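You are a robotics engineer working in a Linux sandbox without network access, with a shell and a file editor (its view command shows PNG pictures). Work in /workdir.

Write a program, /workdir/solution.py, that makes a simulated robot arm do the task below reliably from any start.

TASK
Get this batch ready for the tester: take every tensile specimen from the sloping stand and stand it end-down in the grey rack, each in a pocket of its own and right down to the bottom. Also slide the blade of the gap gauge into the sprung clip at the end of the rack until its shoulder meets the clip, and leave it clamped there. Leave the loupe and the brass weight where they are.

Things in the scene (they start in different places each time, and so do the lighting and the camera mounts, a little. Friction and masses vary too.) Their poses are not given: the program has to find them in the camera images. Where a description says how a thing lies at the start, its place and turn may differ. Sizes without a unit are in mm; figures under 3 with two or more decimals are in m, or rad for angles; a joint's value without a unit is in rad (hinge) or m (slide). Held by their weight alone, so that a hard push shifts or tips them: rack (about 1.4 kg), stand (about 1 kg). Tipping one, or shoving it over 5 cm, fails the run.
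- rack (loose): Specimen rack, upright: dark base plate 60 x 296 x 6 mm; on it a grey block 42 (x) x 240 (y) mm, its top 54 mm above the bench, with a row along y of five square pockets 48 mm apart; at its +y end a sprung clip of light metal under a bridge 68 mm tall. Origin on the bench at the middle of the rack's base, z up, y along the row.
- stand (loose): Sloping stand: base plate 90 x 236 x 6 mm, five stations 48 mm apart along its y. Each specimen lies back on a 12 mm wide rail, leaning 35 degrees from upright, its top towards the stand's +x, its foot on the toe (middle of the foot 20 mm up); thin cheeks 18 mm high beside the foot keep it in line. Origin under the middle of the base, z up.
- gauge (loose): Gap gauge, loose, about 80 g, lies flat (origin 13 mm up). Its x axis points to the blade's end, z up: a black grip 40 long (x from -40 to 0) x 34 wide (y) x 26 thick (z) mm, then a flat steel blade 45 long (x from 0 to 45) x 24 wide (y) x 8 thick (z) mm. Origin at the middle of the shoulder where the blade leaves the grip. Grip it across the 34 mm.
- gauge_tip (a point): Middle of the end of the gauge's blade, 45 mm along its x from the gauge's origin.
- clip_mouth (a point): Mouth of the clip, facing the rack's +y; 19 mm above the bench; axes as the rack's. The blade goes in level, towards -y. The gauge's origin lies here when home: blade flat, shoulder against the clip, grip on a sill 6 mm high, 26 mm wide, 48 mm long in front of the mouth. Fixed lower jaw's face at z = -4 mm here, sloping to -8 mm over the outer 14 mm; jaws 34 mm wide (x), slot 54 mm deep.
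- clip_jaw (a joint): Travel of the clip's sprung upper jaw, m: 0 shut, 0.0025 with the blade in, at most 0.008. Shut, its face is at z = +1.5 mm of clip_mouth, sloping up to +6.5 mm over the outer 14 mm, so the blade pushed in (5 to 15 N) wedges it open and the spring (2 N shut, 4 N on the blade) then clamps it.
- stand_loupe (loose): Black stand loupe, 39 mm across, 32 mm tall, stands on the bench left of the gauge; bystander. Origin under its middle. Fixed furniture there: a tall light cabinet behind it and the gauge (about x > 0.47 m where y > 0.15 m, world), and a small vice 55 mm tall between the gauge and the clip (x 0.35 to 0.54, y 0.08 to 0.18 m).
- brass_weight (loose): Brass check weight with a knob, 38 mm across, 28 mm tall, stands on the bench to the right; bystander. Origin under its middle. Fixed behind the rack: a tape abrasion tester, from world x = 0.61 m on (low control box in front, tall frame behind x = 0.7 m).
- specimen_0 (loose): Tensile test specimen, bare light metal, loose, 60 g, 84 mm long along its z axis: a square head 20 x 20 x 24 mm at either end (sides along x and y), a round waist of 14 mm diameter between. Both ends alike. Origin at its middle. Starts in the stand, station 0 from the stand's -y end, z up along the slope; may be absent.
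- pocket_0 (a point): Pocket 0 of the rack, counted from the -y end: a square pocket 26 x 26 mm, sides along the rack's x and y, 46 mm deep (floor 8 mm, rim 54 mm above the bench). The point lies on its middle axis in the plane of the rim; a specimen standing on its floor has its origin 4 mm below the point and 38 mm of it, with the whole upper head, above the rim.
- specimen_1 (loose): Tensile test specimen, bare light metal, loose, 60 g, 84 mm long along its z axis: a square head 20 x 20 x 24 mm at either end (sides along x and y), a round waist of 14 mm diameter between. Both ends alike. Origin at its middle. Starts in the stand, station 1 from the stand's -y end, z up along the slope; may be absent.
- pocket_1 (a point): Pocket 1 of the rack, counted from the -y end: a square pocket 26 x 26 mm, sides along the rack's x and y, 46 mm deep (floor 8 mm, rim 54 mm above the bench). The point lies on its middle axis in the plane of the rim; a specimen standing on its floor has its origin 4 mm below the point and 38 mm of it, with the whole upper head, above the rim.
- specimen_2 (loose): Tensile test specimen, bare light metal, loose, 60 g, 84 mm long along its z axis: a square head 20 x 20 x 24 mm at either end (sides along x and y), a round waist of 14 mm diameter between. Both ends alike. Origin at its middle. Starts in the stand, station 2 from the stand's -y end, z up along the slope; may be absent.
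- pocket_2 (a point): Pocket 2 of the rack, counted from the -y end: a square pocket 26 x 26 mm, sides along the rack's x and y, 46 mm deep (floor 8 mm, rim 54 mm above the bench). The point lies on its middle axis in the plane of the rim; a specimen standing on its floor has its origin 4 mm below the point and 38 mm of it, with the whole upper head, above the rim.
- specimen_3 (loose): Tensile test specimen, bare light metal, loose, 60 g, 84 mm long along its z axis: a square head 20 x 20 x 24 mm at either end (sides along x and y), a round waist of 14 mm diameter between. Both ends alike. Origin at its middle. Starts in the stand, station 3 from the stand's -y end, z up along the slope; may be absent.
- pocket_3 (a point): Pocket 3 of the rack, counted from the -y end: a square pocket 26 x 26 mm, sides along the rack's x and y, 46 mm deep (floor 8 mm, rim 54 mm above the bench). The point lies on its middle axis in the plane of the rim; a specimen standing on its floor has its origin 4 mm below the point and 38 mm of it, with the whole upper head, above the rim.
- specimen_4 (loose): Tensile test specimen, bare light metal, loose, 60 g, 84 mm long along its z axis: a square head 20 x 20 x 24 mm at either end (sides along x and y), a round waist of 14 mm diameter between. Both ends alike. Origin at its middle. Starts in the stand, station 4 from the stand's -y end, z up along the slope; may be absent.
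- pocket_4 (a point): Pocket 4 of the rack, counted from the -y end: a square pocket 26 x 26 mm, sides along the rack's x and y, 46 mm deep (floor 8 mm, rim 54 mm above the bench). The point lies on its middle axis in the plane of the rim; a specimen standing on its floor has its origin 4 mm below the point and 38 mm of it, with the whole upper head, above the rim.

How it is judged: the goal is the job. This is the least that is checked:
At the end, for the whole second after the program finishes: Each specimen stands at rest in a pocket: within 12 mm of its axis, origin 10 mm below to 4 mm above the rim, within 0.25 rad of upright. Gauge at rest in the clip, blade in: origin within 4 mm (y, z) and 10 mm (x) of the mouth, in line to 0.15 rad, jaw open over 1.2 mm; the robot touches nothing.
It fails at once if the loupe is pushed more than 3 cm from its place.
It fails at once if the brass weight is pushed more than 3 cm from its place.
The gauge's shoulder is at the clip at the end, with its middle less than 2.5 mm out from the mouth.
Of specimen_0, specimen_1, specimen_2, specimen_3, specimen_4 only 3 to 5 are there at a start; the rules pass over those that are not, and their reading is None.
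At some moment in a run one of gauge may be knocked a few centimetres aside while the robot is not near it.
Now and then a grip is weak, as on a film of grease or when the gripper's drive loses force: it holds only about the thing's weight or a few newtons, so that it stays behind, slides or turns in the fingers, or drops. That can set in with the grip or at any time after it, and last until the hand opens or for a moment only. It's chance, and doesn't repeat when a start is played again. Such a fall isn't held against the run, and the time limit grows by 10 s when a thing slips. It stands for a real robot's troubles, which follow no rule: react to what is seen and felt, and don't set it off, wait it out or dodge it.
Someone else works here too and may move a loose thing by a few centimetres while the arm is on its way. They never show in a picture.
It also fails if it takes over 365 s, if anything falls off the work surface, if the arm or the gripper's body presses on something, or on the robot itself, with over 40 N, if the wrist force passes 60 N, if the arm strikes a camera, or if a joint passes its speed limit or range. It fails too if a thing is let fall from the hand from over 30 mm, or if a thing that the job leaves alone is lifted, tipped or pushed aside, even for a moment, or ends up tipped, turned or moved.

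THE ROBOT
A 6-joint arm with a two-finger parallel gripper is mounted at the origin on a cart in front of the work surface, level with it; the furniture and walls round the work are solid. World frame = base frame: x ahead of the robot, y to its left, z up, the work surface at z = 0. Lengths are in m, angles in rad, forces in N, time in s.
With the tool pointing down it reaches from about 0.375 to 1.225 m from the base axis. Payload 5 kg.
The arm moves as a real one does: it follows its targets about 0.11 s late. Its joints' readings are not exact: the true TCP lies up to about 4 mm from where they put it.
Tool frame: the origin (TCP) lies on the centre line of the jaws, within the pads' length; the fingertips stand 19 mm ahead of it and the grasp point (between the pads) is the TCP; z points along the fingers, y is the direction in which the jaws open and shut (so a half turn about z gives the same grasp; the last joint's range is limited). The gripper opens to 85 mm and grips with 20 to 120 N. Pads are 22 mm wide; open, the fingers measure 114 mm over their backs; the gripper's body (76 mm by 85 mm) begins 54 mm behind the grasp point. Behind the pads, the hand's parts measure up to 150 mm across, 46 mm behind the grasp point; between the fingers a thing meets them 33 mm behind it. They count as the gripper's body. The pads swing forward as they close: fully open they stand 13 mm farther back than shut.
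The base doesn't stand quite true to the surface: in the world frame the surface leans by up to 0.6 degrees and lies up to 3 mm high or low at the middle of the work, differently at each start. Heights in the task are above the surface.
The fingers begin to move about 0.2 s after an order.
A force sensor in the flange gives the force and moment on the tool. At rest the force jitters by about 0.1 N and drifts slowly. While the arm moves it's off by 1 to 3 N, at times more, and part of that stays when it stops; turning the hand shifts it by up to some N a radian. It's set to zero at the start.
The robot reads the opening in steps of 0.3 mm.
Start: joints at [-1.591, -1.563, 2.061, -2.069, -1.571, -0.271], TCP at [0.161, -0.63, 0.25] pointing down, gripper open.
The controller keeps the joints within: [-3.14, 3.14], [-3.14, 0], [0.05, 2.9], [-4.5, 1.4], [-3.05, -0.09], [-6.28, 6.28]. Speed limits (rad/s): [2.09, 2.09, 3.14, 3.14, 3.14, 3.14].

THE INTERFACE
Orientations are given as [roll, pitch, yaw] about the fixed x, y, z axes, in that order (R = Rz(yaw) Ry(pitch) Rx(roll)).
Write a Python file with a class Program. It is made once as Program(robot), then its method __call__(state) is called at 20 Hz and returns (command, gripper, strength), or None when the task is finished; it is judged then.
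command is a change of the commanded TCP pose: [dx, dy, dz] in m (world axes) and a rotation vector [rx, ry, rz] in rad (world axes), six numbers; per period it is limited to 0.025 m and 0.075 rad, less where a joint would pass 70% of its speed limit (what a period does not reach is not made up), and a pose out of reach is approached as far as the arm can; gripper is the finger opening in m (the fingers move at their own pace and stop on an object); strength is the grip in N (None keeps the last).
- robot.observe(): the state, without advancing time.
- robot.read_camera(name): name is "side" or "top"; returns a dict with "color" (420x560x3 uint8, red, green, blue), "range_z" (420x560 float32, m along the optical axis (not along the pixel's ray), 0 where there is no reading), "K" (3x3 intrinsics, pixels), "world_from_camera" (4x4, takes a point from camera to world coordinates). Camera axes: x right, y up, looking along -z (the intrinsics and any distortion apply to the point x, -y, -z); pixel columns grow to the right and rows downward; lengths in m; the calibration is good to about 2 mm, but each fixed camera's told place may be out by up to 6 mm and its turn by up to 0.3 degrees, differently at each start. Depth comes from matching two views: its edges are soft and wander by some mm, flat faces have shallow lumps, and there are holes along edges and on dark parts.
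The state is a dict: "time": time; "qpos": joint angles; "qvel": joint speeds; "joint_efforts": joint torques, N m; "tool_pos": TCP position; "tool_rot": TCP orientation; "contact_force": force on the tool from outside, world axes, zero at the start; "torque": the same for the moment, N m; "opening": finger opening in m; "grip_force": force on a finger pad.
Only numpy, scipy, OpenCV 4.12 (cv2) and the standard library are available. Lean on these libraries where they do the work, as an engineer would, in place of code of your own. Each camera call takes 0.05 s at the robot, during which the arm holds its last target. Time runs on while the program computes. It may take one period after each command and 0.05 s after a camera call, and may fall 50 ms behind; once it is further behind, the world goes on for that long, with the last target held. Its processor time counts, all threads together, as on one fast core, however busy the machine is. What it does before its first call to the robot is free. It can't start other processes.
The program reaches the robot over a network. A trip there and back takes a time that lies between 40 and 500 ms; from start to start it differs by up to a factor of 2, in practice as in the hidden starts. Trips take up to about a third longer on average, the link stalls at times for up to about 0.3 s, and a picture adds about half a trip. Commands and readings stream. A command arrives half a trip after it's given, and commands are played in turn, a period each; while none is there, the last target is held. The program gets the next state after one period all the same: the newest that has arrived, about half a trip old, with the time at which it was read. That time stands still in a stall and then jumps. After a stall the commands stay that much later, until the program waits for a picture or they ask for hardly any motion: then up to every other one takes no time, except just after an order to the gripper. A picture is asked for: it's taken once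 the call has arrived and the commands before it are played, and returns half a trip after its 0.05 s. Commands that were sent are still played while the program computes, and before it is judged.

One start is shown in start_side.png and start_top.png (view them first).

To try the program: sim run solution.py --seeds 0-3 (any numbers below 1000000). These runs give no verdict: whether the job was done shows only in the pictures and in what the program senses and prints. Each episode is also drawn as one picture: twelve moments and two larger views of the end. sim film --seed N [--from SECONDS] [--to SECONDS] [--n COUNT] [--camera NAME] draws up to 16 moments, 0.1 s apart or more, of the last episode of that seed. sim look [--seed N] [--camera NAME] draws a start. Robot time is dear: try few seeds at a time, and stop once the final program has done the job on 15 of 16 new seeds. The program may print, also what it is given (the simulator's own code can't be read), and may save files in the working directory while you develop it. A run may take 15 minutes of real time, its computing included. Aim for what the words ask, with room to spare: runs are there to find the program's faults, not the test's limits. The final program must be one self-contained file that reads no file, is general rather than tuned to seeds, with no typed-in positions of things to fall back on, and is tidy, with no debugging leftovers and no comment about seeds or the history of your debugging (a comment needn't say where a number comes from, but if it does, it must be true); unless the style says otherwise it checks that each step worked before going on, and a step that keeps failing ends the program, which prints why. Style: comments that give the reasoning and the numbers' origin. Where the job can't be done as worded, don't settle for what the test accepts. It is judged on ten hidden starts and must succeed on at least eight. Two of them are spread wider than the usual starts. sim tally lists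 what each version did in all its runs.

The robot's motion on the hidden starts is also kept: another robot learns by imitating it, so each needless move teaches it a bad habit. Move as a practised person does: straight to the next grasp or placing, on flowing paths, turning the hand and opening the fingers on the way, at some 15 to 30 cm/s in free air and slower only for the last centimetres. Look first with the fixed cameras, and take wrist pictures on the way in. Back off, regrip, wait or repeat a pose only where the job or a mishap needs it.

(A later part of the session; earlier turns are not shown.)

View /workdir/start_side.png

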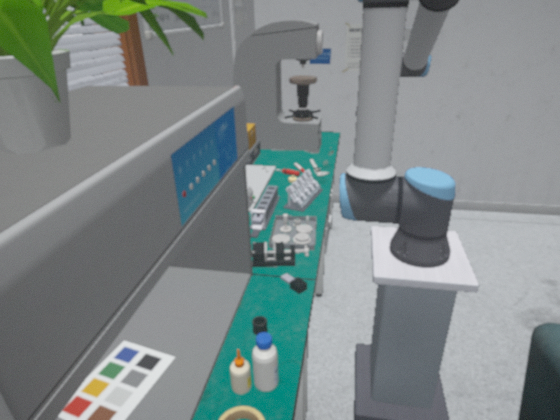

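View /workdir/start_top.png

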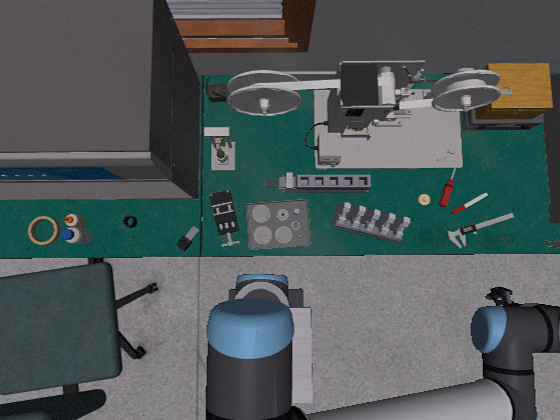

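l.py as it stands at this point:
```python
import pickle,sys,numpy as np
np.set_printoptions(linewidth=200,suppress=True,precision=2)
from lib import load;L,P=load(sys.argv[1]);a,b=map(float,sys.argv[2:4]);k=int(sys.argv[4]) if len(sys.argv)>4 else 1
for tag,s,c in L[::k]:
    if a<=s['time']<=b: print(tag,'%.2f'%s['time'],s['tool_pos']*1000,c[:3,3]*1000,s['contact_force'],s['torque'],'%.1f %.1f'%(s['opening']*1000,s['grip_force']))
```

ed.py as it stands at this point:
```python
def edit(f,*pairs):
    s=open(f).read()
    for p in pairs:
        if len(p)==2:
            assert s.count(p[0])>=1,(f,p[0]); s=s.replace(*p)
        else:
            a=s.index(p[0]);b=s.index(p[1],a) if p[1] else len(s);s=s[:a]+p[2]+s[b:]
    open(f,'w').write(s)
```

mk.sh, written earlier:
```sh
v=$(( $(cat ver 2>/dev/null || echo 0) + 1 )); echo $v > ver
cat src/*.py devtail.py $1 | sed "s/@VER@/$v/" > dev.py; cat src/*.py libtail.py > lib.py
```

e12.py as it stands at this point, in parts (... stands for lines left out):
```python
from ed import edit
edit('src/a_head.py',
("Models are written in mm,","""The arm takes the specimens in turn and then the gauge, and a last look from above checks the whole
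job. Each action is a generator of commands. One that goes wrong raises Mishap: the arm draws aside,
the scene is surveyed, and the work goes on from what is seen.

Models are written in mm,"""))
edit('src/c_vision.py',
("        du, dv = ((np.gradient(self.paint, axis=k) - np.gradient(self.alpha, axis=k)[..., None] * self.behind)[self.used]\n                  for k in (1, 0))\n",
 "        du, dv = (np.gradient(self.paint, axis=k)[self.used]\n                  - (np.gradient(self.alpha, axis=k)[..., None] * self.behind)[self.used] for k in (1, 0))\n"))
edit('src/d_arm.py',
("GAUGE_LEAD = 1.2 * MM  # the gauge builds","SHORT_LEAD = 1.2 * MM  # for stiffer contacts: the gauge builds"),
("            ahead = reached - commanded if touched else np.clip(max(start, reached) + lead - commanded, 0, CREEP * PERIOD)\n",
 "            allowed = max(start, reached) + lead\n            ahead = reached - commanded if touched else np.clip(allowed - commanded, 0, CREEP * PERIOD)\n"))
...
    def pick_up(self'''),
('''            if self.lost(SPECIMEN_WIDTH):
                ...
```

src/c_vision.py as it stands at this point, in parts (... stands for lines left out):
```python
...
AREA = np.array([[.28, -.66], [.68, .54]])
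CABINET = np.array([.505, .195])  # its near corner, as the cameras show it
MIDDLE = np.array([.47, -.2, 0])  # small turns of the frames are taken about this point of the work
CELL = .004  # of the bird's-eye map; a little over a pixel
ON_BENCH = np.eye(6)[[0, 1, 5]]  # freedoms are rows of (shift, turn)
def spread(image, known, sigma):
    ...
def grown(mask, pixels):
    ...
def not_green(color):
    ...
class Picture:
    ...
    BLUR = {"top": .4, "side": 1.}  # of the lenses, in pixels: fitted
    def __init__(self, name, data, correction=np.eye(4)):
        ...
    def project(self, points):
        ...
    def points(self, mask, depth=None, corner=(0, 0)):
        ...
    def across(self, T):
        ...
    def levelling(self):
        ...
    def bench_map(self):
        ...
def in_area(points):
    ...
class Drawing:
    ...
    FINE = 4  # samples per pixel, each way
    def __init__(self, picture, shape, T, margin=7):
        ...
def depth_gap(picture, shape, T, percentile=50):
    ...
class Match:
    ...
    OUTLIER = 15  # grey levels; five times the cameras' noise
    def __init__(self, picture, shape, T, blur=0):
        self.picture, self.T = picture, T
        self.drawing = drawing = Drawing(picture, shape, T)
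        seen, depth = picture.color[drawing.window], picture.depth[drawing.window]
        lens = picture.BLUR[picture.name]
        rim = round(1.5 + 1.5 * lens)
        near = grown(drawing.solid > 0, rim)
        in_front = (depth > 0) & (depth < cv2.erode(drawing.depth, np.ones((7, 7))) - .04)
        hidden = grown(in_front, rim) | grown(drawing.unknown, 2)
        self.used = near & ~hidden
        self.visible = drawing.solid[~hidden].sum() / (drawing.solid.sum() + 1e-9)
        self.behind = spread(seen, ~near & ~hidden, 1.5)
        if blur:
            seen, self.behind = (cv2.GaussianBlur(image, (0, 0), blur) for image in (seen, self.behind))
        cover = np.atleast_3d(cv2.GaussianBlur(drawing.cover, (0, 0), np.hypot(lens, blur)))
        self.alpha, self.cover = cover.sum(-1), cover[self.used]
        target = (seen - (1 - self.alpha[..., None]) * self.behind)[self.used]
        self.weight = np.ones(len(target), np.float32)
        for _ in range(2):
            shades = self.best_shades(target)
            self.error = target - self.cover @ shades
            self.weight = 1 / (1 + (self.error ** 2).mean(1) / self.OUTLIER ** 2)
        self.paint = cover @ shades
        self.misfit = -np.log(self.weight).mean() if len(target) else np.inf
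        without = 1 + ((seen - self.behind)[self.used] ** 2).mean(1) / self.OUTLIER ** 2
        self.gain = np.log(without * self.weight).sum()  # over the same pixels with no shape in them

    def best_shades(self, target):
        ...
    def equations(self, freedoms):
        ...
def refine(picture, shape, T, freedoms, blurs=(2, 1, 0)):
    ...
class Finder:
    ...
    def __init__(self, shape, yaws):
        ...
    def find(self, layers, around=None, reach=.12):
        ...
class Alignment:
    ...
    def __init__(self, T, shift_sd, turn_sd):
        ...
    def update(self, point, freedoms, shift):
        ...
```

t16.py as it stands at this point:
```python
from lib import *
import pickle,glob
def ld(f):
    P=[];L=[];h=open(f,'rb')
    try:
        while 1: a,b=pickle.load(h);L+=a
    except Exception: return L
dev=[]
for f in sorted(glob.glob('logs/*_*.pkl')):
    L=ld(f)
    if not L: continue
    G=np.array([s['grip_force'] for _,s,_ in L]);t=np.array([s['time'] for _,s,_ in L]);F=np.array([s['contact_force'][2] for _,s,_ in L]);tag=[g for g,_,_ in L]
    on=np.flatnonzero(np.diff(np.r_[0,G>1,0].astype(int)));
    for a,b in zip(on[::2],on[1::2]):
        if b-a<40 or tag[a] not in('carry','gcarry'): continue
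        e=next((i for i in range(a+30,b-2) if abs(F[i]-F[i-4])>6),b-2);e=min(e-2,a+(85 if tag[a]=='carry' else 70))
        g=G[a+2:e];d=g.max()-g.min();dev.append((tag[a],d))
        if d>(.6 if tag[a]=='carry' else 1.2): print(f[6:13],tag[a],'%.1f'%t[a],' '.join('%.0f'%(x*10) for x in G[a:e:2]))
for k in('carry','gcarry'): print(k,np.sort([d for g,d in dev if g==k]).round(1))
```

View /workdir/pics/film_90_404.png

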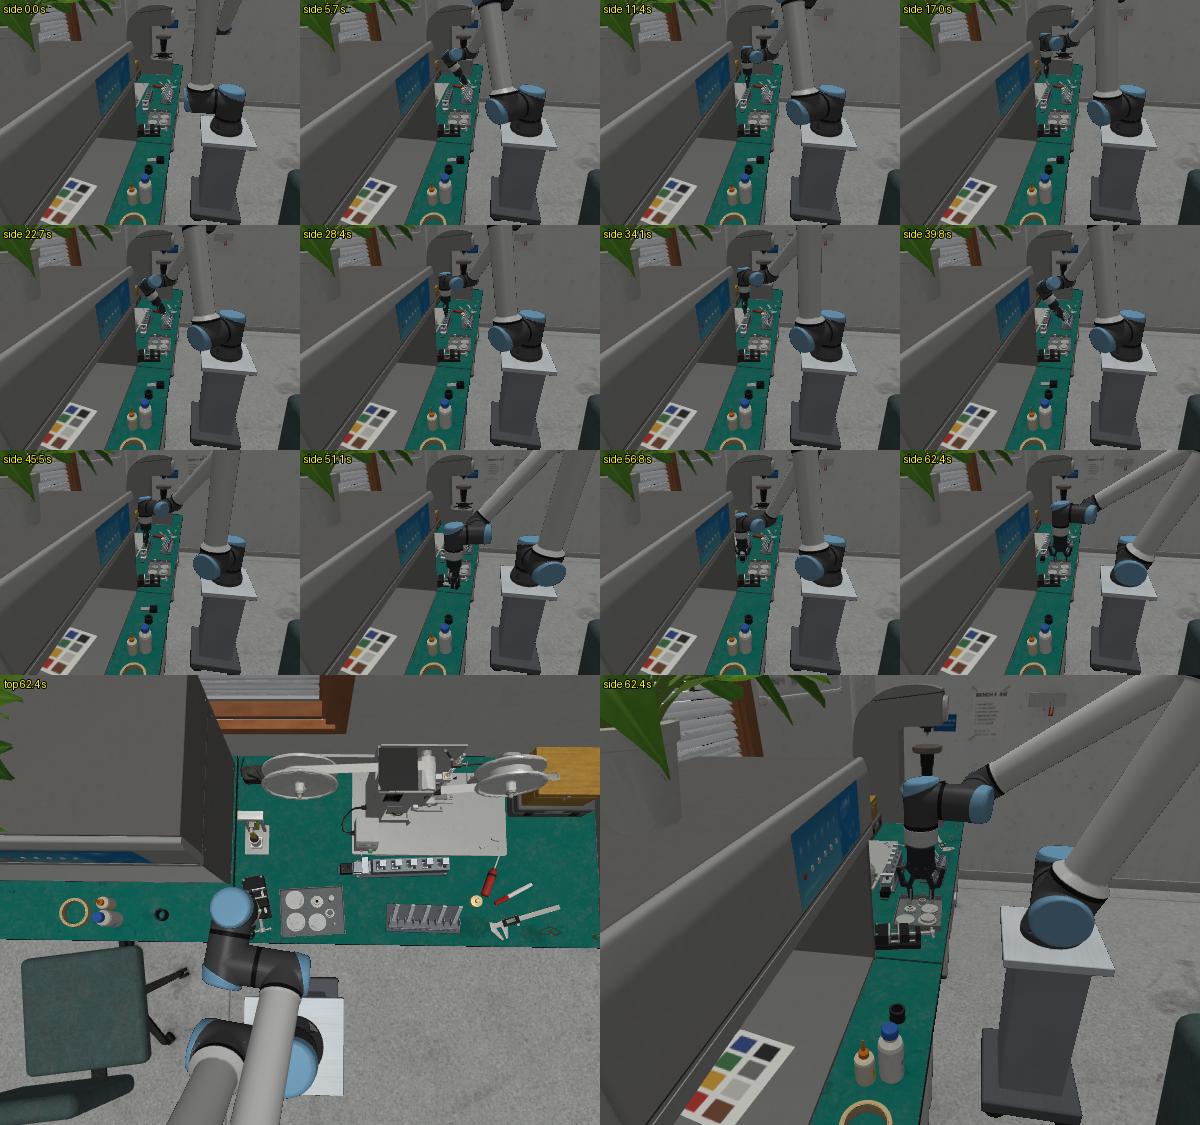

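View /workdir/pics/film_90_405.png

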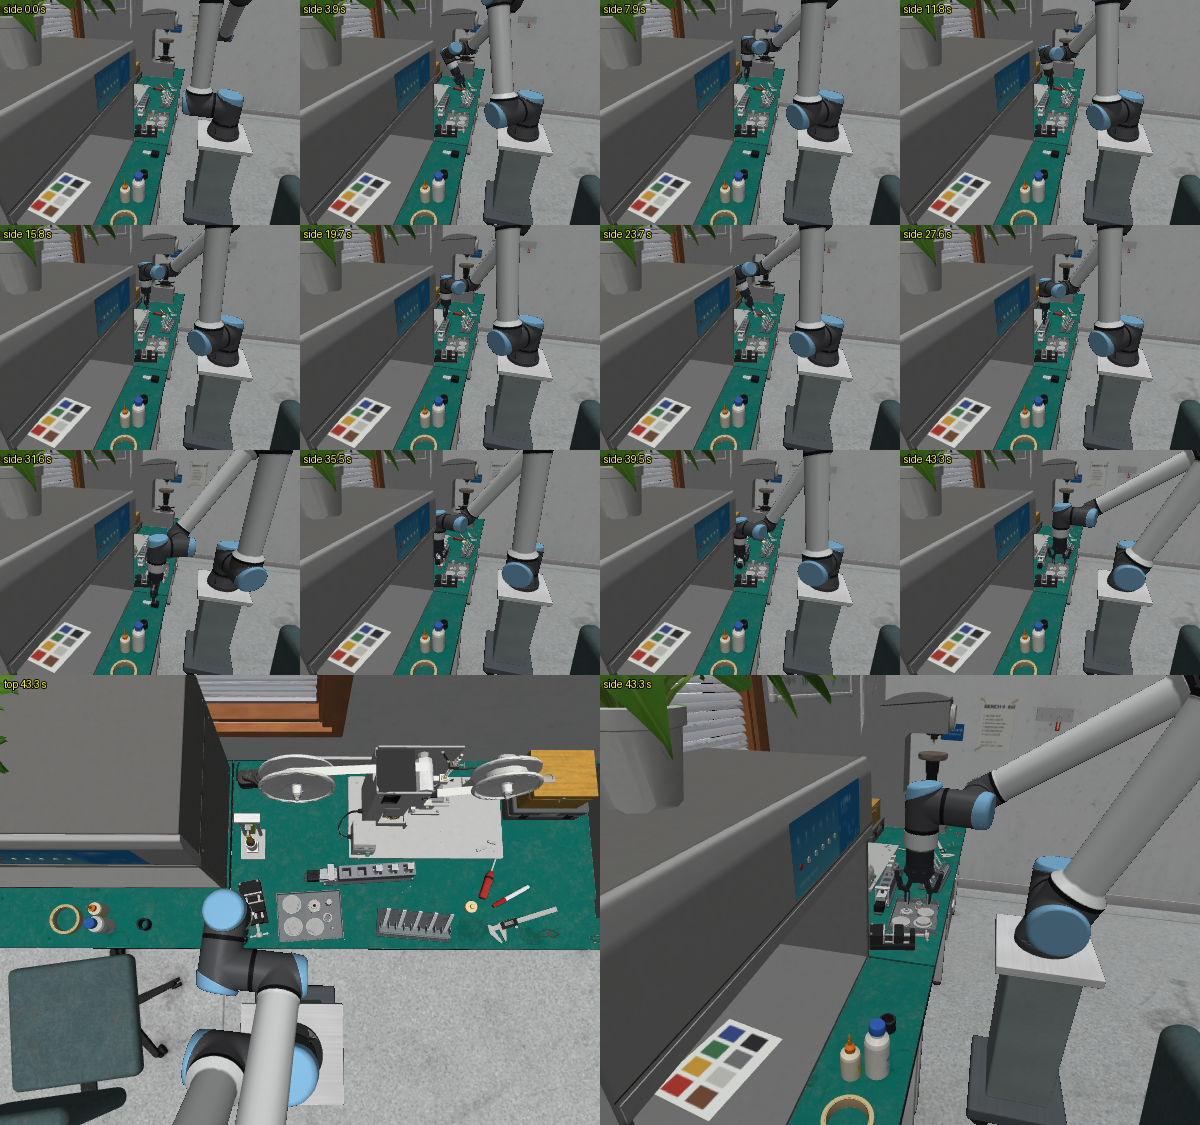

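```bash
cd /workdir && export OMP_NUM_THREADS=1 && sim run dev.py --seeds 404,406 2>&1 | cut -c1-220; grep -h "locate rack" logs/*.txt | awk '{for(i=1;i<=NF;i++) if($i ~ /^(\{|set)/){print $(i-2); break}}' | sort -n | tail -15 | tr '\n' ' '
```

```text
seed 404: ran (66.77 s, 2.4 s of it while the program computed)
  peaks (forces smoothed over 0.04 s; joint_speed as a share of its limit): {'wrist_N': 18.0, 'joint_speed': 0.31}; upsets: ['rack was moved 27 mm at 7.4 s', 'gauge knocked at 39.5 s']
  printed:
    /workdir/logs/r1797_28.pkl
    0.3 locate stand [ 403.3  -406.22] -0.018 0.315 1.000 {0, 1, 2, 3, 4}
    0.3 locate rack [ 550.27 -315.72] 0.044 0.284 1.000 set()
    0.3 gauge [379.47 363.39] 0.193 0.278 1.000 2.703
    8.1 locate rack [ 579.22 -334.59] 0.097 1.078 0.686 set()
    At 8 s: the rack has been moved
    10.1 locate rack [ 569.46 -334.89] 0.044 0.531 1.000 set()
    10.1 locate stand [ 403.37 -406.33] -0.012 0.309 1.000 {1, 2, 3, 4}
    10.1 gauge out 30.000 30.973
    10.1 gauge [379.29 363.39] 0.192 0.287 1.000 3.010
    10.1 edge 468.975 578.624
    48.6 gauge [413.69 360.72] 0.153 0.274 1.000 1.631
    48.8 gauge grasp 0.000 0.034 0 0.014
    48.8 gauge grasp 0.000 0.034 0 0.014
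    59.4 touch True 0.467 False
    63.6 locate rack [ 577.42 -336.04] 0.045 1.182 1.000 {0, 1, 2, 3, 4}
    63.6 locate stand [ 405.27 -406.18] -0.021 0.254 1.000 set()
    64.4 locate rack [ 576.77 -335.77] 0.050 1.186 1.000 {0, 1, 2, 3, 4}
    64.4 locate stand [ 405.3  -406.15] -0.021 0.251 1.000 set()
    65.2 locate rack [ 577.41 -335.97] 0.045 1.183 1.000 {0, 1, 2, 3, 4}
    65.2 locate stand [ 405.3  -406.17] -0.021 0.253 1.000 set()
    Stopped: cannot find the rack any more
seed 406: ran (71.77 s, 1.82 s of it while the program computed)
  peaks (forces smoothed over 0.04 s; joint_speed as a share of its limit): {'wrist_N': 24.88, 'joint_speed': 0.3}; upsets: ['gauge knocked at 26.9 s']
  printed:
    /workdir/logs/r1757_28.pkl
    0.3 locate stand [ 395.75 -316.4 ] 0.083 0.287 1.000 {0, 1, 2, 3, 4}
    0.3 locate rack [ 542.51 -264.91] 0.002 0.229 1.000 set()
    0.3 gauge [383.84 348.31] 0.163 0.257 1.000 0.737
    46.0 gauge [368.89 397.44] 0.581 0.262 1.000 1.340
    46.2 gauge grasp 0.000 0.034 0 0.014
    46.2 gauge grasp 0.000 0.034 0 0.014
    At 52 s: weak grip, gripping again
    59.1 touch True 0.715 False
    63.2 locate rack [ 542.47 -264.78] -0.001 0.414 1.000 {0, 1, 2, 3, 4}
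    63.2 locate stand [ 395.77 -316.37] 0.079 0.245 1.000 set()
    63.2 gauge out 7.200 1.413
    At 63 s: the gauge is not home in the clip
    63.2 gauge grasp 0.000 0.034 0 0.014
    70.0 locate rack [ 542.3 -266.3] 0.001 0.386 1.000 {0, 1, 2, 3, 4}
    70.0 locate stand [ 395.76 -316.4 ] 0.080 0.243 1.000 set()
    70.0 gauge out -0.100 -1.070
    Done: 5 specimens in the rack, the gauge in the clip.
seed 404 drawn, picture: /workdir/pics/film_92_404.png
seed 406 drawn, picture: /workdir/pics/film_92_406.png
2 run
0.448 0.449 0.460 0.464 0.478 0.488 0.495 0.500 0.531 0.563 0.614 1.078 1.182 1.183 1.186
```

```bash
cd /workdir && export OMP_NUM_THREADS=1 && cat > t22.py <<'E'
from lib import *
import lib
lib.note=lambda *a:None
L,P=load('1797_28')
ims=[]
for q in [q for q in P if q[1]=='top' and q[0] in('survey','inhand','ingauge')][:5]:
    top=pic(q);h=Holder('rack',empty_rack(),POCKETS,q[6]['rf']);T0=pose((.5695,-.335,0),.044*Z)
    print(q[0],q[4]['time'])
    for b in (2,1,0):
        ms=[Match(top,h.shape(),moved(T0,d*MM*X),b) for d in range(-6,13,2)]
        print(b,'gain',np.round([m.gain for m in ms]),'misfit',np.round([m.misfit for m in ms],2))
    for bl in((2,1),(1,0),(0,0)):
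        m=refine(top,h.shape(),T0,ON_BENCH,bl);print(bl,m.T[:2,3]*1e3,m.misfit)
    if q[0]=='survey':
        m=Match(top,h.shape(),T0);w=m.drawing.window
        ims=[top.color[w],m.behind,m.paint+(1-m.alpha[...,None])*m.behind]
cv2.imwrite('top.png',cv2.resize(np.vstack(ims)[...,::-1].clip(0,255).astype(np.uint8),None,fx=8,fy=8,interpolation=0))
E
python3 t22.py; python3 l.py 1757_28 59 61.5 1
```

View /workdir/top.png

```text
inhand 8.1083
2 gain [1903. 2039. 1922. 1824. 1878. 1879. 1975. 2013. 1996. 1830.] misfit [0.3 0.1 0.1 0.2 0.3 0.3 0.4 0.4 0.3 0.3]
1 gain [1494. 1810. 1982. 2052. 1956. 1784. 1761. 1723. 1634. 1470.] misfit [0.7 0.4 0.3 0.3 0.5 0.6 0.7 0.8 0.8 0.8]
0 gain [1190. 1604. 1944. 2159. 1869. 1510. 1457. 1477. 1372. 1221.] misfit [1.  0.8 0.6 0.6 0.8 1.  1.2 1.2 1.3 1.3]
(2, 1) [ 577.1 -334.2] 0.6138280571025084
(1, 0) [ 569.6 -335.1] 0.5588667135444481
(0, 0) [ 569.5 -335.2] 0.550803241964778
survey 10.1167
2 gain [2463. 2652. 2641. 2601. 2718. 2729. 2829. 2833. 2697. 2290.] misfit [0.2 0.2 0.1 0.2 0.2 0.3 0.3 0.3 0.3 0.3]
1 gain [2003. 2464. 2861. 2985. 2850. 2614. 2598. 2535. 2330. 1963.] misfit [0.6 0.4 0.3 0.3 0.4 0.6 0.6 0.7 0.7 0.7]
0 gain [1646. 2242. 2865. 3212. 2752. 2203. 2159. 2214. 1949. 1683.] misfit [1.  0.8 0.6 0.5 0.7 1.  1.1 1.1 1.2 1.2]
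(2, 1) [ 569.6 -334.8] 0.3264640009981969
(1, 0) [ 569.5 -334.9] 0.5314933278605052
(0, 0) [ 569.5 -334.9] 0.525106302328724
ingauge 57.3667
2 gain [2563. 2770. 2623. 2395. 2454. 2471. 2763. 2852. 2887. 2631.] misfit [0.3 0.2 0.1 0.2 0.3 0.3 0.3 0.3 0.3 0.3]
1 gain [1915. 2340. 2649. 2709. 2614. 2454. 2623. 2603. 2408. 2126.] misfit [0.7 0.5 0.4 0.4 0.5 0.6 0.6 0.7 0.7 0.8]
0 gain [1510. 1904. 2465. 2846. 2414. 1855. 1963. 2049. 1743. 1567.] misfit [1.2 1.  0.8 0.7 0.9 1.2 1.2 1.2 1.4 1.4]
(2, 1) [ 569.5 -334.7] 0.36072196401583595
(1, 0) [ 569.5 -334.8] 0.6585082879035595
(0, 0) [ 569.4 -334.8] 0.662137977925382
survey 63.625
2 gain [2727. 2949. 2971. 2803. 2880. 2927. 3126. 3186. 3240. 2963.] misfit [0.3 0.2 0.2 0.2 0.3 0.3 0.3 0.3 0.2 0.2]
1 gain [2041. 2436. 2834. 2922. 2900. 2814. 2921. 2893. 2724. 2336.] misfit [0.8 0.6 0.4 0.4 0.5 0.6 0.6 0.6 0.7 0.7]
0 gain [1568. 1922. 2536. 2918. 2515. 2072. 2181. 2266. 1990. 1728.] misfit [1.2 1.1 0.9 0.7 0.9 1.2 1.2 1.2 1.3 1.3]
(2, 1) [ 575.6 -335.5] 0.6121302076245244
(1, 0) [ 569.6 -335.5] 0.7296757988261029
(0, 0) [ 569.4 -335.5] 0.7309344878541294
survey 64.375
2 gain [2724. 2955. 2979. 2809. 2891. 2933. 3118. 3185. 3230. 2945.] misfit [0.3 0.2 0.2 0.2 0.3 0.3 0.3 0.3 0.2 0.2]
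1 gain [2039. 2447. 2844. 2928. 2911. 2821. 2916. 2893. 2714. 2324.] misfit [0.7 0.6 0.4 0.4 0.5 0.6 0.6 0.7 0.7 0.7]
0 gain [1574. 1931. 2547. 2924. 2520. 2072. 2172. 2259. 1978. 1720.] misfit [1.2 1.1 0.9 0.7 0.9 1.2 1.2 1.2 1.3 1.3]
(2, 1) [ 576.  -335.7] 0.6279966961038924
(1, 0) [ 569.6 -335.6] 0.7298632664964979
(0, 0) [ 569.4 -335.5] 0.7344446671587401
ingauge 59.02 [544.9 -28.8  24.5] [544.9 -28.8  23.3] [-0.5 -0.6  1.5] [-0.   0.1 -0. ] 33.2 40.3
ingauge 59.08 [545.  -28.9  24.4] [545.  -28.8  24.4] [-1.9  0.1  9.9] [ 0.3  0.8 -0. ] 33.2 41.4
touch 59.14 [545.3 -29.   24.4] [545.  -28.9  24.5] [-2.8  1.2 17.1] [ 0.5  1.2 -0. ] 33.2 42.2
touch 59.17 [545.4 -29.   24.4] [545.  -28.9  24.7] [-3.   1.1 18.8] [ 0.6  1.3 -0. ] 33.2 42.4
touch 59.24 [545.6 -29.1  24.3] [545.  -28.9  25.3] [-3.3  1.5 21.2] [ 0.7  1.5 -0. ] 33.2 42.7
touch 59.28 [545.7 -29.1  24.3] [545.  -28.9  26.2] [-3.6  1.8 22.1] [ 0.7  1.6 -0. ] 33.2 42.9
touch 59.33 [545.7 -29.1  24.3] [545.  -28.9  27.5] [-4.   1.9 23.6] [ 0.7  1.7 -0. ] 33.2 43.0
touch 59.39 [545.8 -29.1  24.3] [545.  -29.5  28.8] [-4.5  2.1 25.2] [ 0.8  1.8 -0. ] 33.2 43.3
touch 59.42 [545.8 -29.2  24.3] [545.  -31.4  30. ] [-3.1  1.7 22.3] [ 0.8  1.5 -0. ] 33.2 43.1
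touch 59.49 [545.6 -29.1  24.5] [545.  -35.4  30.9] [ 1.7 -1.   2.5] [-0.  -0.1 -0. ] 33.2 40.4
touch 59.54 [545.3 -29.   24.5] [545.1 -41.9  31.4] [ 0.9 -0.5  0.6] [ 0. -0. -0.] 33.2 40.2
touch 59.58 [545.1 -28.9  24.6] [545.1 -49.7  31.6] [ 0.7 -0.4 -0.9] [ 0.  0. -0.] 33.2 40.0
touch 59.62 [544.9 -28.9  24.9] [545.1 -57.3  31.6] [ 0.3 -0.6 -0.7] [ 0.  0. -0.] 33.2 40.0
touch 59.66 [544.9 -28.8  25.2] [545.1 -63.4  31.5] [ 0.1 -0.8 -1.3] [ 0.  0. -0.] 33.2 40.0
touch 59.73 [544.9 -28.9  26.5] [545.1 -67.6  31.5] [ 0.6 -0.4 -1.3] [ 0.  0. -0.] 33.2 40.0
touch 59.77 [544.9 -29.1  27.2] [545.1 -70.5  31.4] [ 0.4 -0.  -1.3] [ 0.1  0.  -0. ] 33.2 40.0
touch 59.83 [544.9 -30.4  28.8] [545.1 -72.6  31.4] [-0.4  0.1 -1.1] [ 0.1  0.  -0. ] 33.2 40.0
touch 59.89 [544.9 -33.6  30. ] [545.1 -74.5  31.3] [ 0.4  0.6 -0.8] [ 0.2  0.  -0. ] 33.2 40.0
touch 59.94 [545.  -38.4  30.8] [545.2 -76.5  31.3] [ 0.6 -0.9 -0.8] [ 0.1  0.  -0. ] 33.2 40.0
touch 59.98 [545.  -43.6  31.1] [545.2 -78.4  31.2] [ 0.9 -0.1 -1. ] [ 0.1  0.  -0. ] 33.2 40.0
touch 60.04 [545.1 -51.6  31.4] [545.2 -80.4  31.2] [-0.5  0.  -1.5] [-0.  0. -0.] 33.2 40.0
touch 60.08 [545.2 -56.   31.5] [545.2 -82.3  31.1] [ 1.   2.  -2.8] [ 0.5 -0.  -0. ] 33.2 40.1
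touch 60.14 [544.9 -63.2  31.3] [545.2 -84.2  31.1] [ 0.8  1.6 -6.4] [ 0.8  0.  -0. ] 33.2 40.1
touch 60.19 [544.8 -67.1  31.1] [545.2 -85.7  31. ] [ 1.3  0.2 -7.6] [ 0.4  0.  -0. ] 33.2 40.2
touch 60.23 [544.8 -69.7  31.1] [545.2 -86.9  31. ] [ 1.1 -0.3 -6.7] [ 0.4  0.  -0. ] 33.2 40.2
touch 60.29 [544.8 -72.5  31. ] [545.2 -87.5  31. ] [ 0.8  0.4 -5.7] [0.4 0.  0. ] 33.2 40.2
touch 60.34 [544.8 -74.7  31. ] [545.2 -87.8  31. ] [ 0.4  0.4 -5.7] [ 0.4  0.1 -0. ] 33.2 40.2
touch 60.38 [544.8 -76.   30.9] [545.2 -87.9  31. ] [ 0.1  0.5 -5.6] [ 0.4  0.  -0. ] 33.2 40.2
touch 60.44 [544.7 -78.6  30.9] [545.2 -87.9  31. ] [ 0.4  1.  -5.1] [ 0.4  0.  -0. ] 33.2 40.2
touch 60.49 [544.8 -80.6  30.8] [545.2 -87.9  31. ] [ 0.3  0.3 -4.7] [ 0.4  0.  -0. ] 33.2 40.2
touch 60.54 [544.8 -82.4  30.8] [545.2 -87.9  31. ] [-0.5  0.4 -5.2] [ 0.4  0.  -0. ] 33.2 40.2
touch 60.59 [544.8 -84.1  30.7] [545.2 -87.9  31. ] [ 0.1  0.5 -5.8] [ 0.4  0.  -0. ] 33.2 40.2
touch 60.63 [544.8 -85.3  30.7] [545.2 -87.9  31. ] [ 0.   0.  -5.3] [ 0.4  0.1 -0. ] 33.2 40.2
touch 60.69 [544.8 -86.5  30.7] [545.2 -87.9  31. ] [ 0.1  0.3 -5.4] [ 0.4  0.1 -0. ] 33.2 40.2
touch 60.73 [544.8 -87.   30.6] [545.2 -87.9  31. ] [ 0.5  0.1 -5.3] [ 0.4  0.  -0. ] 33.2 40.2
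touch 60.77 [544.8 -87.3  30.6] [545.2 -87.9  31. ] [ 0.8  0.4 -5.1] [ 0.4  0.1 -0. ] 33.2 40.2
touch 60.82 [544.8 -87.5  30.6] [545.2 -87.9  31. ] [ 0.6  0.  -5.2] [ 0.4  0.  -0. ] 33.2 40.2
touch 60.89 [544.8 -87.6  30.6] [545.2 -87.9  31. ] [ 0.5  0.2 -5.6] [ 0.4  0.  -0. ] 33.2 40.2
touch 60.93 [544.8 -87.6  30.6] [545.2 -87.9  31. ] [ 0.1  0.  -5.2] [ 0.3  0.1 -0. ] 33.7 16.9
touch 60.98 [545.  -87.8  30.8] [545.2 -87.9  31.4] [ 0.5 -0.5  0.5] [-0.  0. -0.] 40.3 0.0
touch 61.04 [545.1 -87.9  30.9] [545.2 -87.9  33.5] [ 0.3 -0.3  0.3] [ 0. -0. -0.] 47.6 0.0
touch 61.08 [545.2 -87.9  30.9] [545.3 -87.9  38.4] [ 0.1 -0.7 -0. ] [-0. -0. -0.] 47.9 0.0
touch 61.14 [545.2 -87.9  31. ] [545.3 -88.   46.5] [ 0.5 -0.5  0. ] [ 0.  0. -0.] 47.9 0.0
touch 61.19 [545.2 -87.9  31. ] [545.4 -88.   57.4] [ 0.6 -0.3 -0. ] [-0.  0. -0.] 47.9 0.0
touch 61.24 [545.2 -87.9  31. ] [545.4 -87.8  69.7] [ 0.4 -0.4  0.2] [ 0.  0. -0.] 47.9 0.0
touch 61.28 [545.2 -87.9  31. ] [544.7 -86.7  81.7] [ 0.3 -0.3  0.3] [ 0.  0. -0.] 47.9 0.0
touch 61.33 [545.2 -87.9  31. ] [542.7 -83.8  91.9] [ 0.3 -0.3  0.2] [ 0.  0. -0.] 47.9 0.0
touch 61.38 [545.1 -87.9  31.3] [538.9 -78.4  99.8] [ 0.1 -0.4 -0.8] [-0.  0. -0.] 47.9 0.0
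touch 61.44 [545.  -87.8  32.9] [533.4 -70.7 105.6] [ 0.7 -0.8 -1.1] [ 0.  0. -0.] 47.9 0.0
touch 61.48 [545.  -87.8  34.8] [526.8 -61.3 109.8] [ 1.  -0.8 -1.8] [-0.  0. -0.] 47.9 0.0
```

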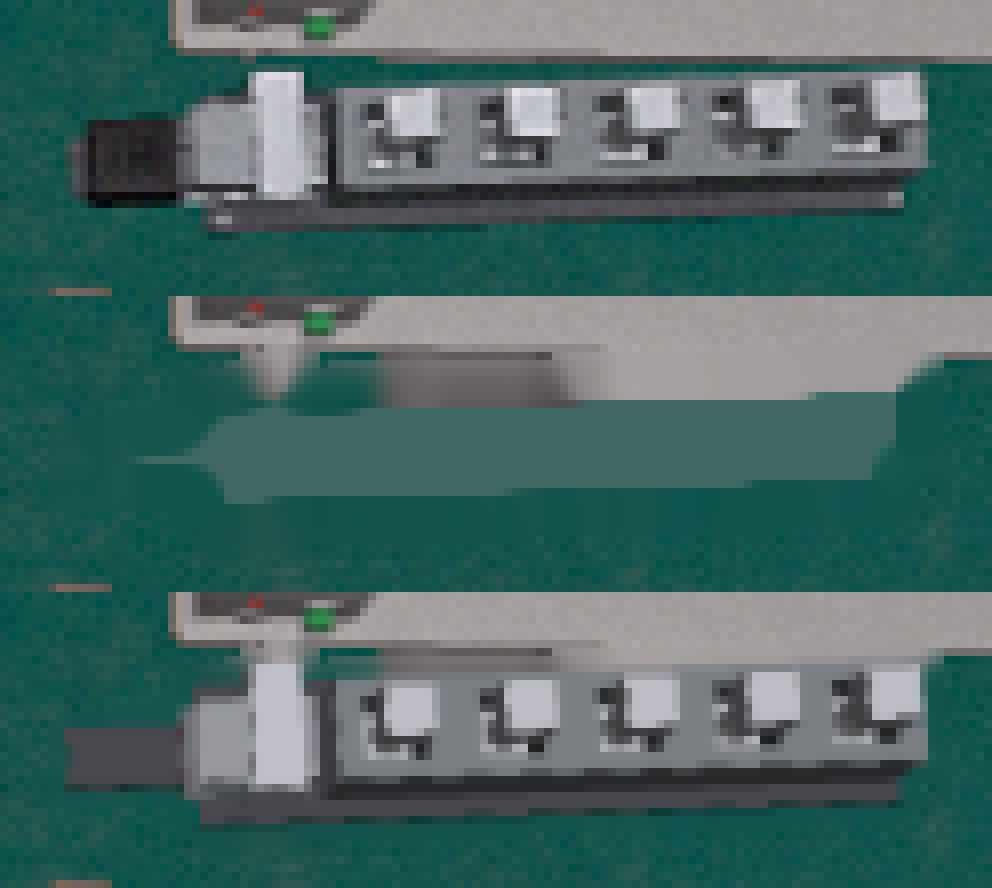

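```bash
cd /workdir && export OMP_NUM_THREADS=1 && cp lib.py lib_old.py && cat > e21.py <<'E'
from ed import edit
edit('src/c_vision.py',
("""        self.behind = spread(seen, ~near & ~hidden, 1.5)
""","""        around = ~near & ~hidden
        mat = seen[around & (not_green(seen) == 0)]
        if picture.name == "top" and len(mat):  # the mat may show in just a thin strip beside the shape
            around |= norm(seen - np.median(mat, axis=0), axis=-1) < self.OUTLIER / 2
        self.behind = spread(seen, around, 1.5)
"""))
E
python3 e21.py; sh mk.sh; python3 t22.py | head -30; cat > t23.py <<'E'
import lib,lib_old,glob,pickle,numpy as np,time
lib.note=lib_old.note=lambda *a:None
np.set_printoptions(linewidth=200,suppress=True,precision=2)
def ld(f):
    P=[];h=open(f,'rb')
    try:
        while 1: a,b=pickle.load(h);P+=b
    except Exception: return P
seen=set()
for f in sorted(glob.glob('logs/*_*.pkl'),key=lambda f:-int(f[11:-4])):
    if f[6:10] in seen or int(f[11:-4])<5: continue
    P=ld(f);S=[q for q in P if q[0]=='survey']
    if not S: continue
    seen.add(f[6:10]);q=S[-1];row=[]
    for m in lib_old,lib:
        top=m.pic(q);h=m.Holder('rack',m.empty_rack(),m.POCKETS,q[6]['rf']);h.T=q[6]['rack'];t=time.time()
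        ok=h.locate(top,top.bench_map());t=time.time()-t;o=m.gauge_out(top,h)
        fq=[q for q in P[2:] if q[1]=='top'][0];tp=m.pic(fq);hm=m.refine(tp,m.hand_shape(.034),fq[5],tp.across(fq[5]))
        row.append((ok,h.T[:2,3]*1e3,round(m.Match(top,h.shape(),h.T).misfit,2),o and round(o*1e3,1),(hm.T-fq[5])[:2,3]*1e3,round(t,2)))
    print(f[6:13],*row[0],'|',*row[1])
E
python3 t23.py; awk '$1>45' logs/r1757_28.txt | head -30
```

```text
inhand 8.1083
2 gain [2165. 2358. 2403. 2356. 2333. 2278. 2269. 2299. 2287. 2109.] misfit [0.3 0.1 0.1 0.1 0.1 0.1 0.2 0.2 0.2 0.3]
1 gain [1681. 2024. 2312. 2411. 2261. 2024. 1886. 1780. 1675. 1499.] misfit [0.6 0.4 0.2 0.2 0.3 0.5 0.6 0.6 0.7 0.7]
0 gain [1297. 1694. 2097. 2379. 2075. 1632. 1426. 1294. 1103.  958.] misfit [1.  0.8 0.6 0.4 0.7 0.9 1.1 1.1 1.2 1.2]
(2, 1) [ 569.  -335.1] 0.15940976301751358
(1, 0) [ 569.4 -335.2] 0.4276981296192393
(0, 0) [ 569.4 -335.2] 0.43047238835534213
survey 10.1167
2 gain [2967. 3223. 3310. 3290. 3335. 3281. 3275. 3270. 3236. 2900.] misfit [0.2 0.1 0.1 0.  0.1 0.1 0.2 0.2 0.2 0.3]
1 gain [2333. 2834. 3287. 3434. 3248. 2946. 2807. 2672. 2513. 2204.] misfit [0.6 0.4 0.2 0.2 0.3 0.4 0.5 0.6 0.7 0.7]
0 gain [1820. 2401. 3043. 3464. 2979. 2358. 2138. 2037. 1722. 1510.] misfit [1.  0.8 0.6 0.4 0.6 0.9 1.  1.1 1.2 1.2]
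(2, 1) [ 569.1 -334.8] 0.1449763688680253
(1, 0) [ 569.3 -334.9] 0.40892551279128453
(0, 0) [ 569.3 -335. ] 0.4035185491569996
ingauge 57.3667
2 gain [3147. 3467. 3535. 3589. 3601. 3564. 3675. 3689. 3737. 3441.] misfit [0.3 0.2 0.1 0.1 0.1 0.1 0.1 0.2 0.2 0.3]
1 gain [2315. 2806. 3239. 3493. 3323. 3067. 3050. 2917. 2733. 2446.] misfit [0.7 0.5 0.3 0.2 0.3 0.4 0.5 0.6 0.7 0.7]
0 gain [1717. 2121. 2753. 3318. 2843. 2165. 2075. 1997. 1623. 1478.] misfit [1.2 1.  0.8 0.5 0.8 1.1 1.1 1.2 1.3 1.4]
(2, 1) [ 569.2 -334.7] 0.2227661401331374
(1, 0) [ 569.3 -334.8] 0.55152357031972
(0, 0) [ 569.3 -334.8] 0.5516044578468116
survey 63.625
2 gain [3218. 3528. 3759. 3804. 3868. 3847. 3903. 3910. 3958. 3643.] misfit [0.4 0.2 0.1 0.1 0.1 0.1 0.1 0.2 0.2 0.2]
1 gain [2392. 2853. 3376. 3623. 3539. 3347. 3279. 3154. 2955. 2578.] misfit [0.8 0.6 0.4 0.3 0.4 0.5 0.5 0.6 0.6 0.7]
0 gain [1762. 2132. 2814. 3340. 2889. 2332. 2237. 2181. 1798. 1566.] misfit [1.2 1.  0.8 0.6 0.8 1.1 1.1 1.1 1.3 1.3]
(2, 1) [ 569.5 -335.5] 0.3034777276451982
(1, 0) [ 569.4 -335.5] 0.6244237156845606
(0, 0) [ 569.3 -335.6] 0.625817195621138
survey 64.375
2 gain [3210. 3532. 3753. 3830. 3904. 3838. 3902. 3945. 3989. 3671.] misfit [0.4 0.2 0.1 0.1 0.1 0.1 0.1 0.2 0.2 0.3]
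1757_28 True [ 542.3 -266.3] 0.38 -0.1 [-2.85 -5.42] 0.13 | True [ 542.44 -266.27] 0.39 -0.2 [-2.93 -5.44] 0.12
1797_28 False [ 569.46 -334.89] 0.75 1.0 [-2.22 -0.21] 0.14 | True [ 569.34 -335.53] 0.6 1.4 [-2.46 -0.04] 0.11
0740_26 True [ 545.64 -349.22] 0.32 0.6 [-0.31  0.67] 0.1 | True [ 545.66 -349.24] 0.31 0.6 [ 0.22 -0.07] 0.1
0961_26 True [ 545.12 -149.49] 0.4 -0.2 [-0.37  4.66] 0.09 | True [ 545.01 -149.49] 0.37 -0.1 [-0.51  4.72] 0.1
4498_25 True [ 538.79 -368.73] 0.28 0.6 [-1.1  -5.45] 0.09 | True [ 538.81 -368.73] 0.28 0.6 [-1.1  -5.47] 0.11
3105_25 True [ 554.57 -141.46] 0.5 0.0 [4.5  2.39] 0.1 | True [ 554.59 -141.47] 0.47 0.0 [4.32 2.54] 0.1
2580_18 True [ 547.62 -189.02] 0.45 0.0 [-0.17 -7.59] 0.09 | True [ 547.64 -189.02] 0.43 0.0 [-0.25 -7.56] 0.1
3597_18 True [ 560.23 -314.71] 0.35 -0.1 [-1.19 -8.85] 0.1 | True [ 560.16 -314.69] 0.33 -0.2 [-1.24 -8.82] 0.1
9228_15 True [ 556.5  -158.85] 0.34 0.3 [3.99 1.94] 0.08 | True [ 556.47 -158.83] 0.33 0.3 [3.95 1.96] 0.09
0436_13 True [ 575.03 -222.36] 0.42 -0.4 [-6.54 -9.06] 0.11 | True [ 575.02 -222.36] 0.41 -0.5 [-6.5  -8.97] 0.1
9745_9. True [ 555.98 -243.08] 0.27 -0.5 [-6.34 -1.59] 0.08 | True [ 555.99 -243.15] 0.26 -0.5 [-5.99 -1.86] 0.09
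5061_9. True [ 570.51 -203.98] 0.42 -0.1 [1.63 1.38] 0.09 | True [ 570.47 -203.99] 0.39 -0.2 [1.58 1.45] 0.09
8079_9. True [ 548.98 -182.51] 0.4 0.2 [-1.87  0.4 ] 0.09 | True [ 548.98 -182.48] 0.38 0.2 [-1.9   0.37] 0.1
3413_8. True [ 554.03 -164.56] 0.36 0.0 [ 3.25 -3.56] 0.08 | True [ 554.08 -164.58] 0.32 -0.1 [ 3.1  -3.49] 0.08
5548_8. True [ 560.53 -222.09] 0.45 -0.7 [0.29 1.38] 0.08 | True [ 560.53 -222.1 ] 0.42 -0.7 [0.12 1.54] 0.08
4791_7. True [ 544.79 -260.86] 0.34 0.0 [ 9.59 -1.75] 0.08 | True [ 544.77 -260.92] 0.33 0.2 [ 9.18 -1.59] 0.08
7717_5. True [ 551.46 -231.16] 0.4 1.4 [-6.85 -7.08] 0.08 | True [ 551.49 -231.17] 0.4 1.4 [-6.96 -7.02] 0.09
4195_5. True [ 560.58 -276.48] 0.39 -0.6 [-0.62 -1.88] 0.08 | True [ 560.56 -276.48] 0.38 -0.7 [-0.68 -1.82] 0.08
6934_5. True [ 548.85 -245.77] 0.42 -0.4 [ 5.03 -2.53] 0.08 | True [ 548.84 -245.75] 0.41 -0.3 [ 4.97 -2.48] 0.08
46.0    in_place [19.33  9.38  3.72] 0.172 1.000
46.0 gauge [368.89 397.44] 0.581 0.262 1.000 1.340
46.0    gauge shades 47.232 148.183
46.2 gauge grasp 0.000 0.034 0 0.014
46.2 TAG gauge
46.2 gauge grasp 0.000 0.034 0 0.014
49.9 hand side [-1.32  0.16 -0.43] 0.428 0.738
49.9    in_place [ 0.37  0.19 -0.14] 0.305 0.876
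50.7 TAG gcarry
51.3 gripped 33.184 40.242
At 52 s: weak grip, gripping again
53.4 gripped 33.184 38.257
56.4 TAG ingauge False
57.0    in_place [-0.14  0.28 -0.07] 0.320 0.949
59.1 TAG touch
59.1 touch True 0.715 False
62.6 TAG survey
63.2    gap rack 0 3.023
63.2    gap rack 1 2.058
63.2    gap rack 2 3.591
63.2    gap rack 3 0.516
63.2    gap rack 4 -0.401
63.2 locate rack [ 542.47 -264.78] -0.001 0.414 1.000 {0, 1, 2, 3, 4}
63.2    gap stand 0 34.442
63.2    gap stand 1 33.209
63.2    gap stand 2 28.856
63.2    gap stand 3 31.517
63.2    gap stand 4 35.800
63.2 locate stand [ 395.77 -316.37] 0.079 0.245 1.000 set()
63.2 gauge out 7.200 1.413
```

```bash
cd /workdir && export OMP_NUM_THREADS=1 && cat > t24.py <<'E'
from lib import *
import glob,pickle,itertools
def ld(f):
    L=[];h=open(f,'rb')
    try:
        while 1: a,b=pickle.load(h);L+=a
    except Exception: return L
for f in sorted(glob.glob('logs/*_*.pkl'),key=lambda f:-int(f[11:-4])):
    if int(f[11:-4])<8: continue
    L=ld(f);txt=open(f[:-3]+'txt').read().splitlines()
    G=[list(g) for t,g in itertools.groupby(L,key=lambda r:r[0]) if t=='touch']
    if not G: continue
    g=[r for r in G[-1] if r[1]['grip_force']>30]
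    if len(g)<25: continue
    t0=g[-1][1]['time']
    outs=[l.split()[3] for l in txt if 'gauge out' in l and float(l.split()[0])>t0][:1]
    pre=[r[1]['contact_force'][1] for r in L if r[0]=='ingauge' and r[1]['time']<g[0][1]['time']][-10:]
    print(f[6:13],'out',outs,'sag' if any(' sag ' in l for l in txt) else '-','rest %.1f'%np.median(pre))
    print('  y ',' '.join('%4.1f'%((r[1]['tool_pos'][1]-g[-1][1]['tool_pos'][1])*1e3) for r in g[-20:]))
    print('  fy',' '.join('%4.1f'%(r[1]['contact_force'][1]-np.median(pre)) for r in g[-20:]))
E
python3 t24.py
```

```text
1757_28 out ['7.200'] - rest -0.4
  y  49.2 44.0 35.9 31.5 24.4 20.5 17.9 15.1 12.9 11.6  9.0  7.0  5.2  3.5  2.3  1.1  0.6  0.3  0.1  0.0
  fy -0.5  0.3  0.4  2.3  2.0  0.6  0.1  0.7  0.8  0.9  1.4  0.7  0.8  0.9  0.4  0.7  0.5  0.8  0.4  0.6
1797_28 out [] - rest 0.1
  y  49.1 43.9 38.2 29.7 24.4 21.0 18.3 15.0 14.0 11.2  9.3  7.7  5.1  3.7  2.3  1.2  0.6  0.2  0.1  0.0
  fy  1.5  2.2  3.2  3.4  2.2  1.2  0.2  1.1  1.1  1.7  1.2  0.3 -0.2  0.7  1.3  1.0  0.6  0.8  0.9  1.1
0740_26 out ['0.600'] - rest 7.0
  y  47.1 41.6 33.8 27.7 22.9 19.2 16.9 14.6 12.8 10.5  8.5  6.3  4.5  3.4  2.0  1.0  0.4  0.2  0.0  0.0
  fy  1.9  1.1  2.3  1.0  1.6  1.8  1.6  1.3  1.7  1.9  2.3  2.4  1.8  1.5  1.3  3.4  2.9  2.7  3.4  3.0
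0961_26 out ['-0.100'] sag rest 0.6
  y  47.2 40.5 34.9 27.8 23.6 19.3 16.6 14.6 12.2 10.2  8.2  6.3  4.5  3.2  1.9  0.9  0.4  0.1  0.0  0.0
  fy  1.7  1.6  1.7  0.1  1.2  0.6  1.0  1.5  0.7  0.8  0.4  0.4  1.2  1.4  1.4  0.1  1.4  2.5  2.3  2.2
4498_25 out ['0.600'] - rest -0.7
  y  46.0 39.2 31.6 25.9 21.5 18.2 15.7 13.9 11.5  9.5  7.6  5.6  3.9  2.6  1.4  0.7  0.3  0.1  0.0  0.0
  fy  2.3  2.6  4.9  1.2  0.6  1.6  1.7  0.9  1.7  2.5  1.9  2.5  1.6  2.1  1.9  4.0  4.2  4.0  4.1  4.3
3105_25 out ['0.000'] sag rest -0.1
  y  46.0 39.3 33.8 26.8 22.2 18.8 16.5 14.2 11.8 10.1  8.2  6.0  4.2  2.6  1.5  0.7  0.4  0.1  0.0  0.0
  fy  1.1  2.9  3.8  0.1 -0.2  0.0  0.1  0.9  1.7  1.1  1.6  0.7  0.4  0.7  6.2  3.4  3.3  3.5  3.3  3.3
0961_22 out ['-0.300'] sag rest 0.4
  y  49.2 42.8 34.9 29.7 23.7 20.4 17.4 16.2 12.9 10.9  9.4  7.9  6.2  4.9  3.1  2.2  1.0  0.3  0.1  0.0
  fy  1.6  1.3  3.3  2.8  0.4  1.0  1.2  1.6  0.9  1.2  1.3  1.8  1.1  1.3  0.8  0.7  0.9  0.2  2.2  2.1
2580_18 out ['0.000'] sag rest -0.5
  y  46.1 38.3 33.8 26.0 22.2 18.8 17.0 13.9 11.9  9.9  7.9  6.3  4.2  2.7  1.5  0.7  0.3  0.1  0.0  0.0
  fy  2.6  3.8  3.6 -0.5 -0.9 -0.2  0.3  1.5  1.3  1.5  1.3  1.3  1.3  1.7  1.4  2.5  2.3  2.7  2.9  2.8
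3597_18 out ['-0.100'] sag rest -0.1
  y  48.1 40.5 36.0 27.7 23.6 19.8 17.3 14.2 12.5 10.2  8.2  6.3  4.5  2.9  1.9  0.9  0.4  0.1  0.0  0.0
  fy  2.3  3.7  3.5  0.8  1.2  1.3  1.1  1.9  1.7  1.3  2.5  1.8  1.1  8.3  3.0  3.5  3.8  4.0  3.8  3.7
9228_15 out ['0.300'] sag rest -2.5
  y  39.4 32.7 26.9 23.7 18.9 16.2 14.3 11.9 10.3  8.3  6.4  4.3  3.0  1.7  0.8  0.3  0.1  0.0  0.0  0.0
  fy  1.3  3.0  0.6  0.1  0.6  1.1  1.3  0.7  1.5  1.1  0.7  0.6  0.9  1.1  0.7  1.1  1.0  1.3  1.2  1.2
0436_13 out ['-0.400'] sag rest 10.4
  y  46.1 41.6 32.7 26.8 21.6 18.3 15.7 13.5 11.5  9.9  7.6  6.0  3.9  2.4  1.5  0.7  0.3  0.1  0.0  0.0
  fy  0.6  0.4  1.5 -0.8  0.4  0.8  1.1  1.2  0.5  0.6  1.5  0.9  1.3  1.0  1.0  1.6  2.3  1.9  2.2  2.2
0436_9. out ['-0.500'] sag rest -0.3
  y  38.7 32.2 26.5 23.4 19.3 17.5 14.4 12.4 10.0  8.4  6.2  4.4  2.8  1.7  0.9  0.4  0.2  0.1  0.0  0.0
  fy  2.0 -2.2  0.0 -0.2  1.4  1.6  1.8  1.9  2.1  1.4  1.0  1.6  1.3  2.2  2.0  2.0  2.5  2.6  2.9  2.7
9745_9. out ['-0.500'] sag rest 0.5
  y  46.6 38.8 31.2 26.5 22.7 18.4 15.9 14.1 11.7 10.0  7.8  5.9  4.4  2.8  1.6  0.8  0.3  0.1  0.0  0.0
  fy  0.9  2.7  2.8 -0.6 -0.1  1.1  0.8  0.5  0.4  1.1  1.6  1.3  0.6  0.7  0.7  1.5  1.9  1.7  2.0  1.9
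5061_9. out ['-0.100'] sag rest 0.4
  y  45.5 37.6 31.2 25.6 21.4 18.8 15.9 13.7 12.7 10.7 10.7  7.1  4.4  3.0  1.6  0.9  0.4  0.1  0.0  0.0
  fy  1.1  3.2  3.4  1.3  0.7 -0.1  1.1  1.3  1.3  1.4  1.4  2.5  1.9  1.8  4.6  2.3  2.7  2.8  2.9  3.2
8079_9. out ['0.200'] sag rest 0.8
  y  40.9 35.3 28.3 23.4 19.8 17.0 14.7 12.7 10.7  8.7  6.8  4.9  3.3  1.9  1.0  0.5  0.2  0.1  0.0  0.0
  fy  2.8  2.7  0.6 -0.0  0.8  1.2  1.2  1.5  0.5  1.2  1.2  1.6  1.2  0.7  1.6  2.8  2.9  2.7  3.4  3.0
3413_8. out ['2.800'] sag rest -0.4
  y  42.2 35.3 31.1 24.2 21.0 17.5 15.2 13.1 11.4  9.1  7.2  5.6  3.6  2.2  1.2  0.6  0.2  0.1  0.0  0.0
  fy  0.4  2.0  2.0 -0.2 -0.3  0.5  0.7  1.4  1.1  1.6  1.1  1.7  1.6  1.6  1.5  1.5  1.4  1.8  1.8  1.7
5548_8. out ['-0.600'] sag rest 0.1
  y  42.1 35.3 30.2 24.9 20.3 17.0 15.5 13.0 10.7  9.0  7.8  5.5  3.5  2.6  1.2  0.6  0.3  0.1  0.0  0.0
  fy  0.1  2.4  3.0  0.4  0.7  1.0  0.6  0.9  1.3  1.3  1.0  0.7  0.6  0.1  0.8  2.8  3.0  2.7  3.1  2.8
```

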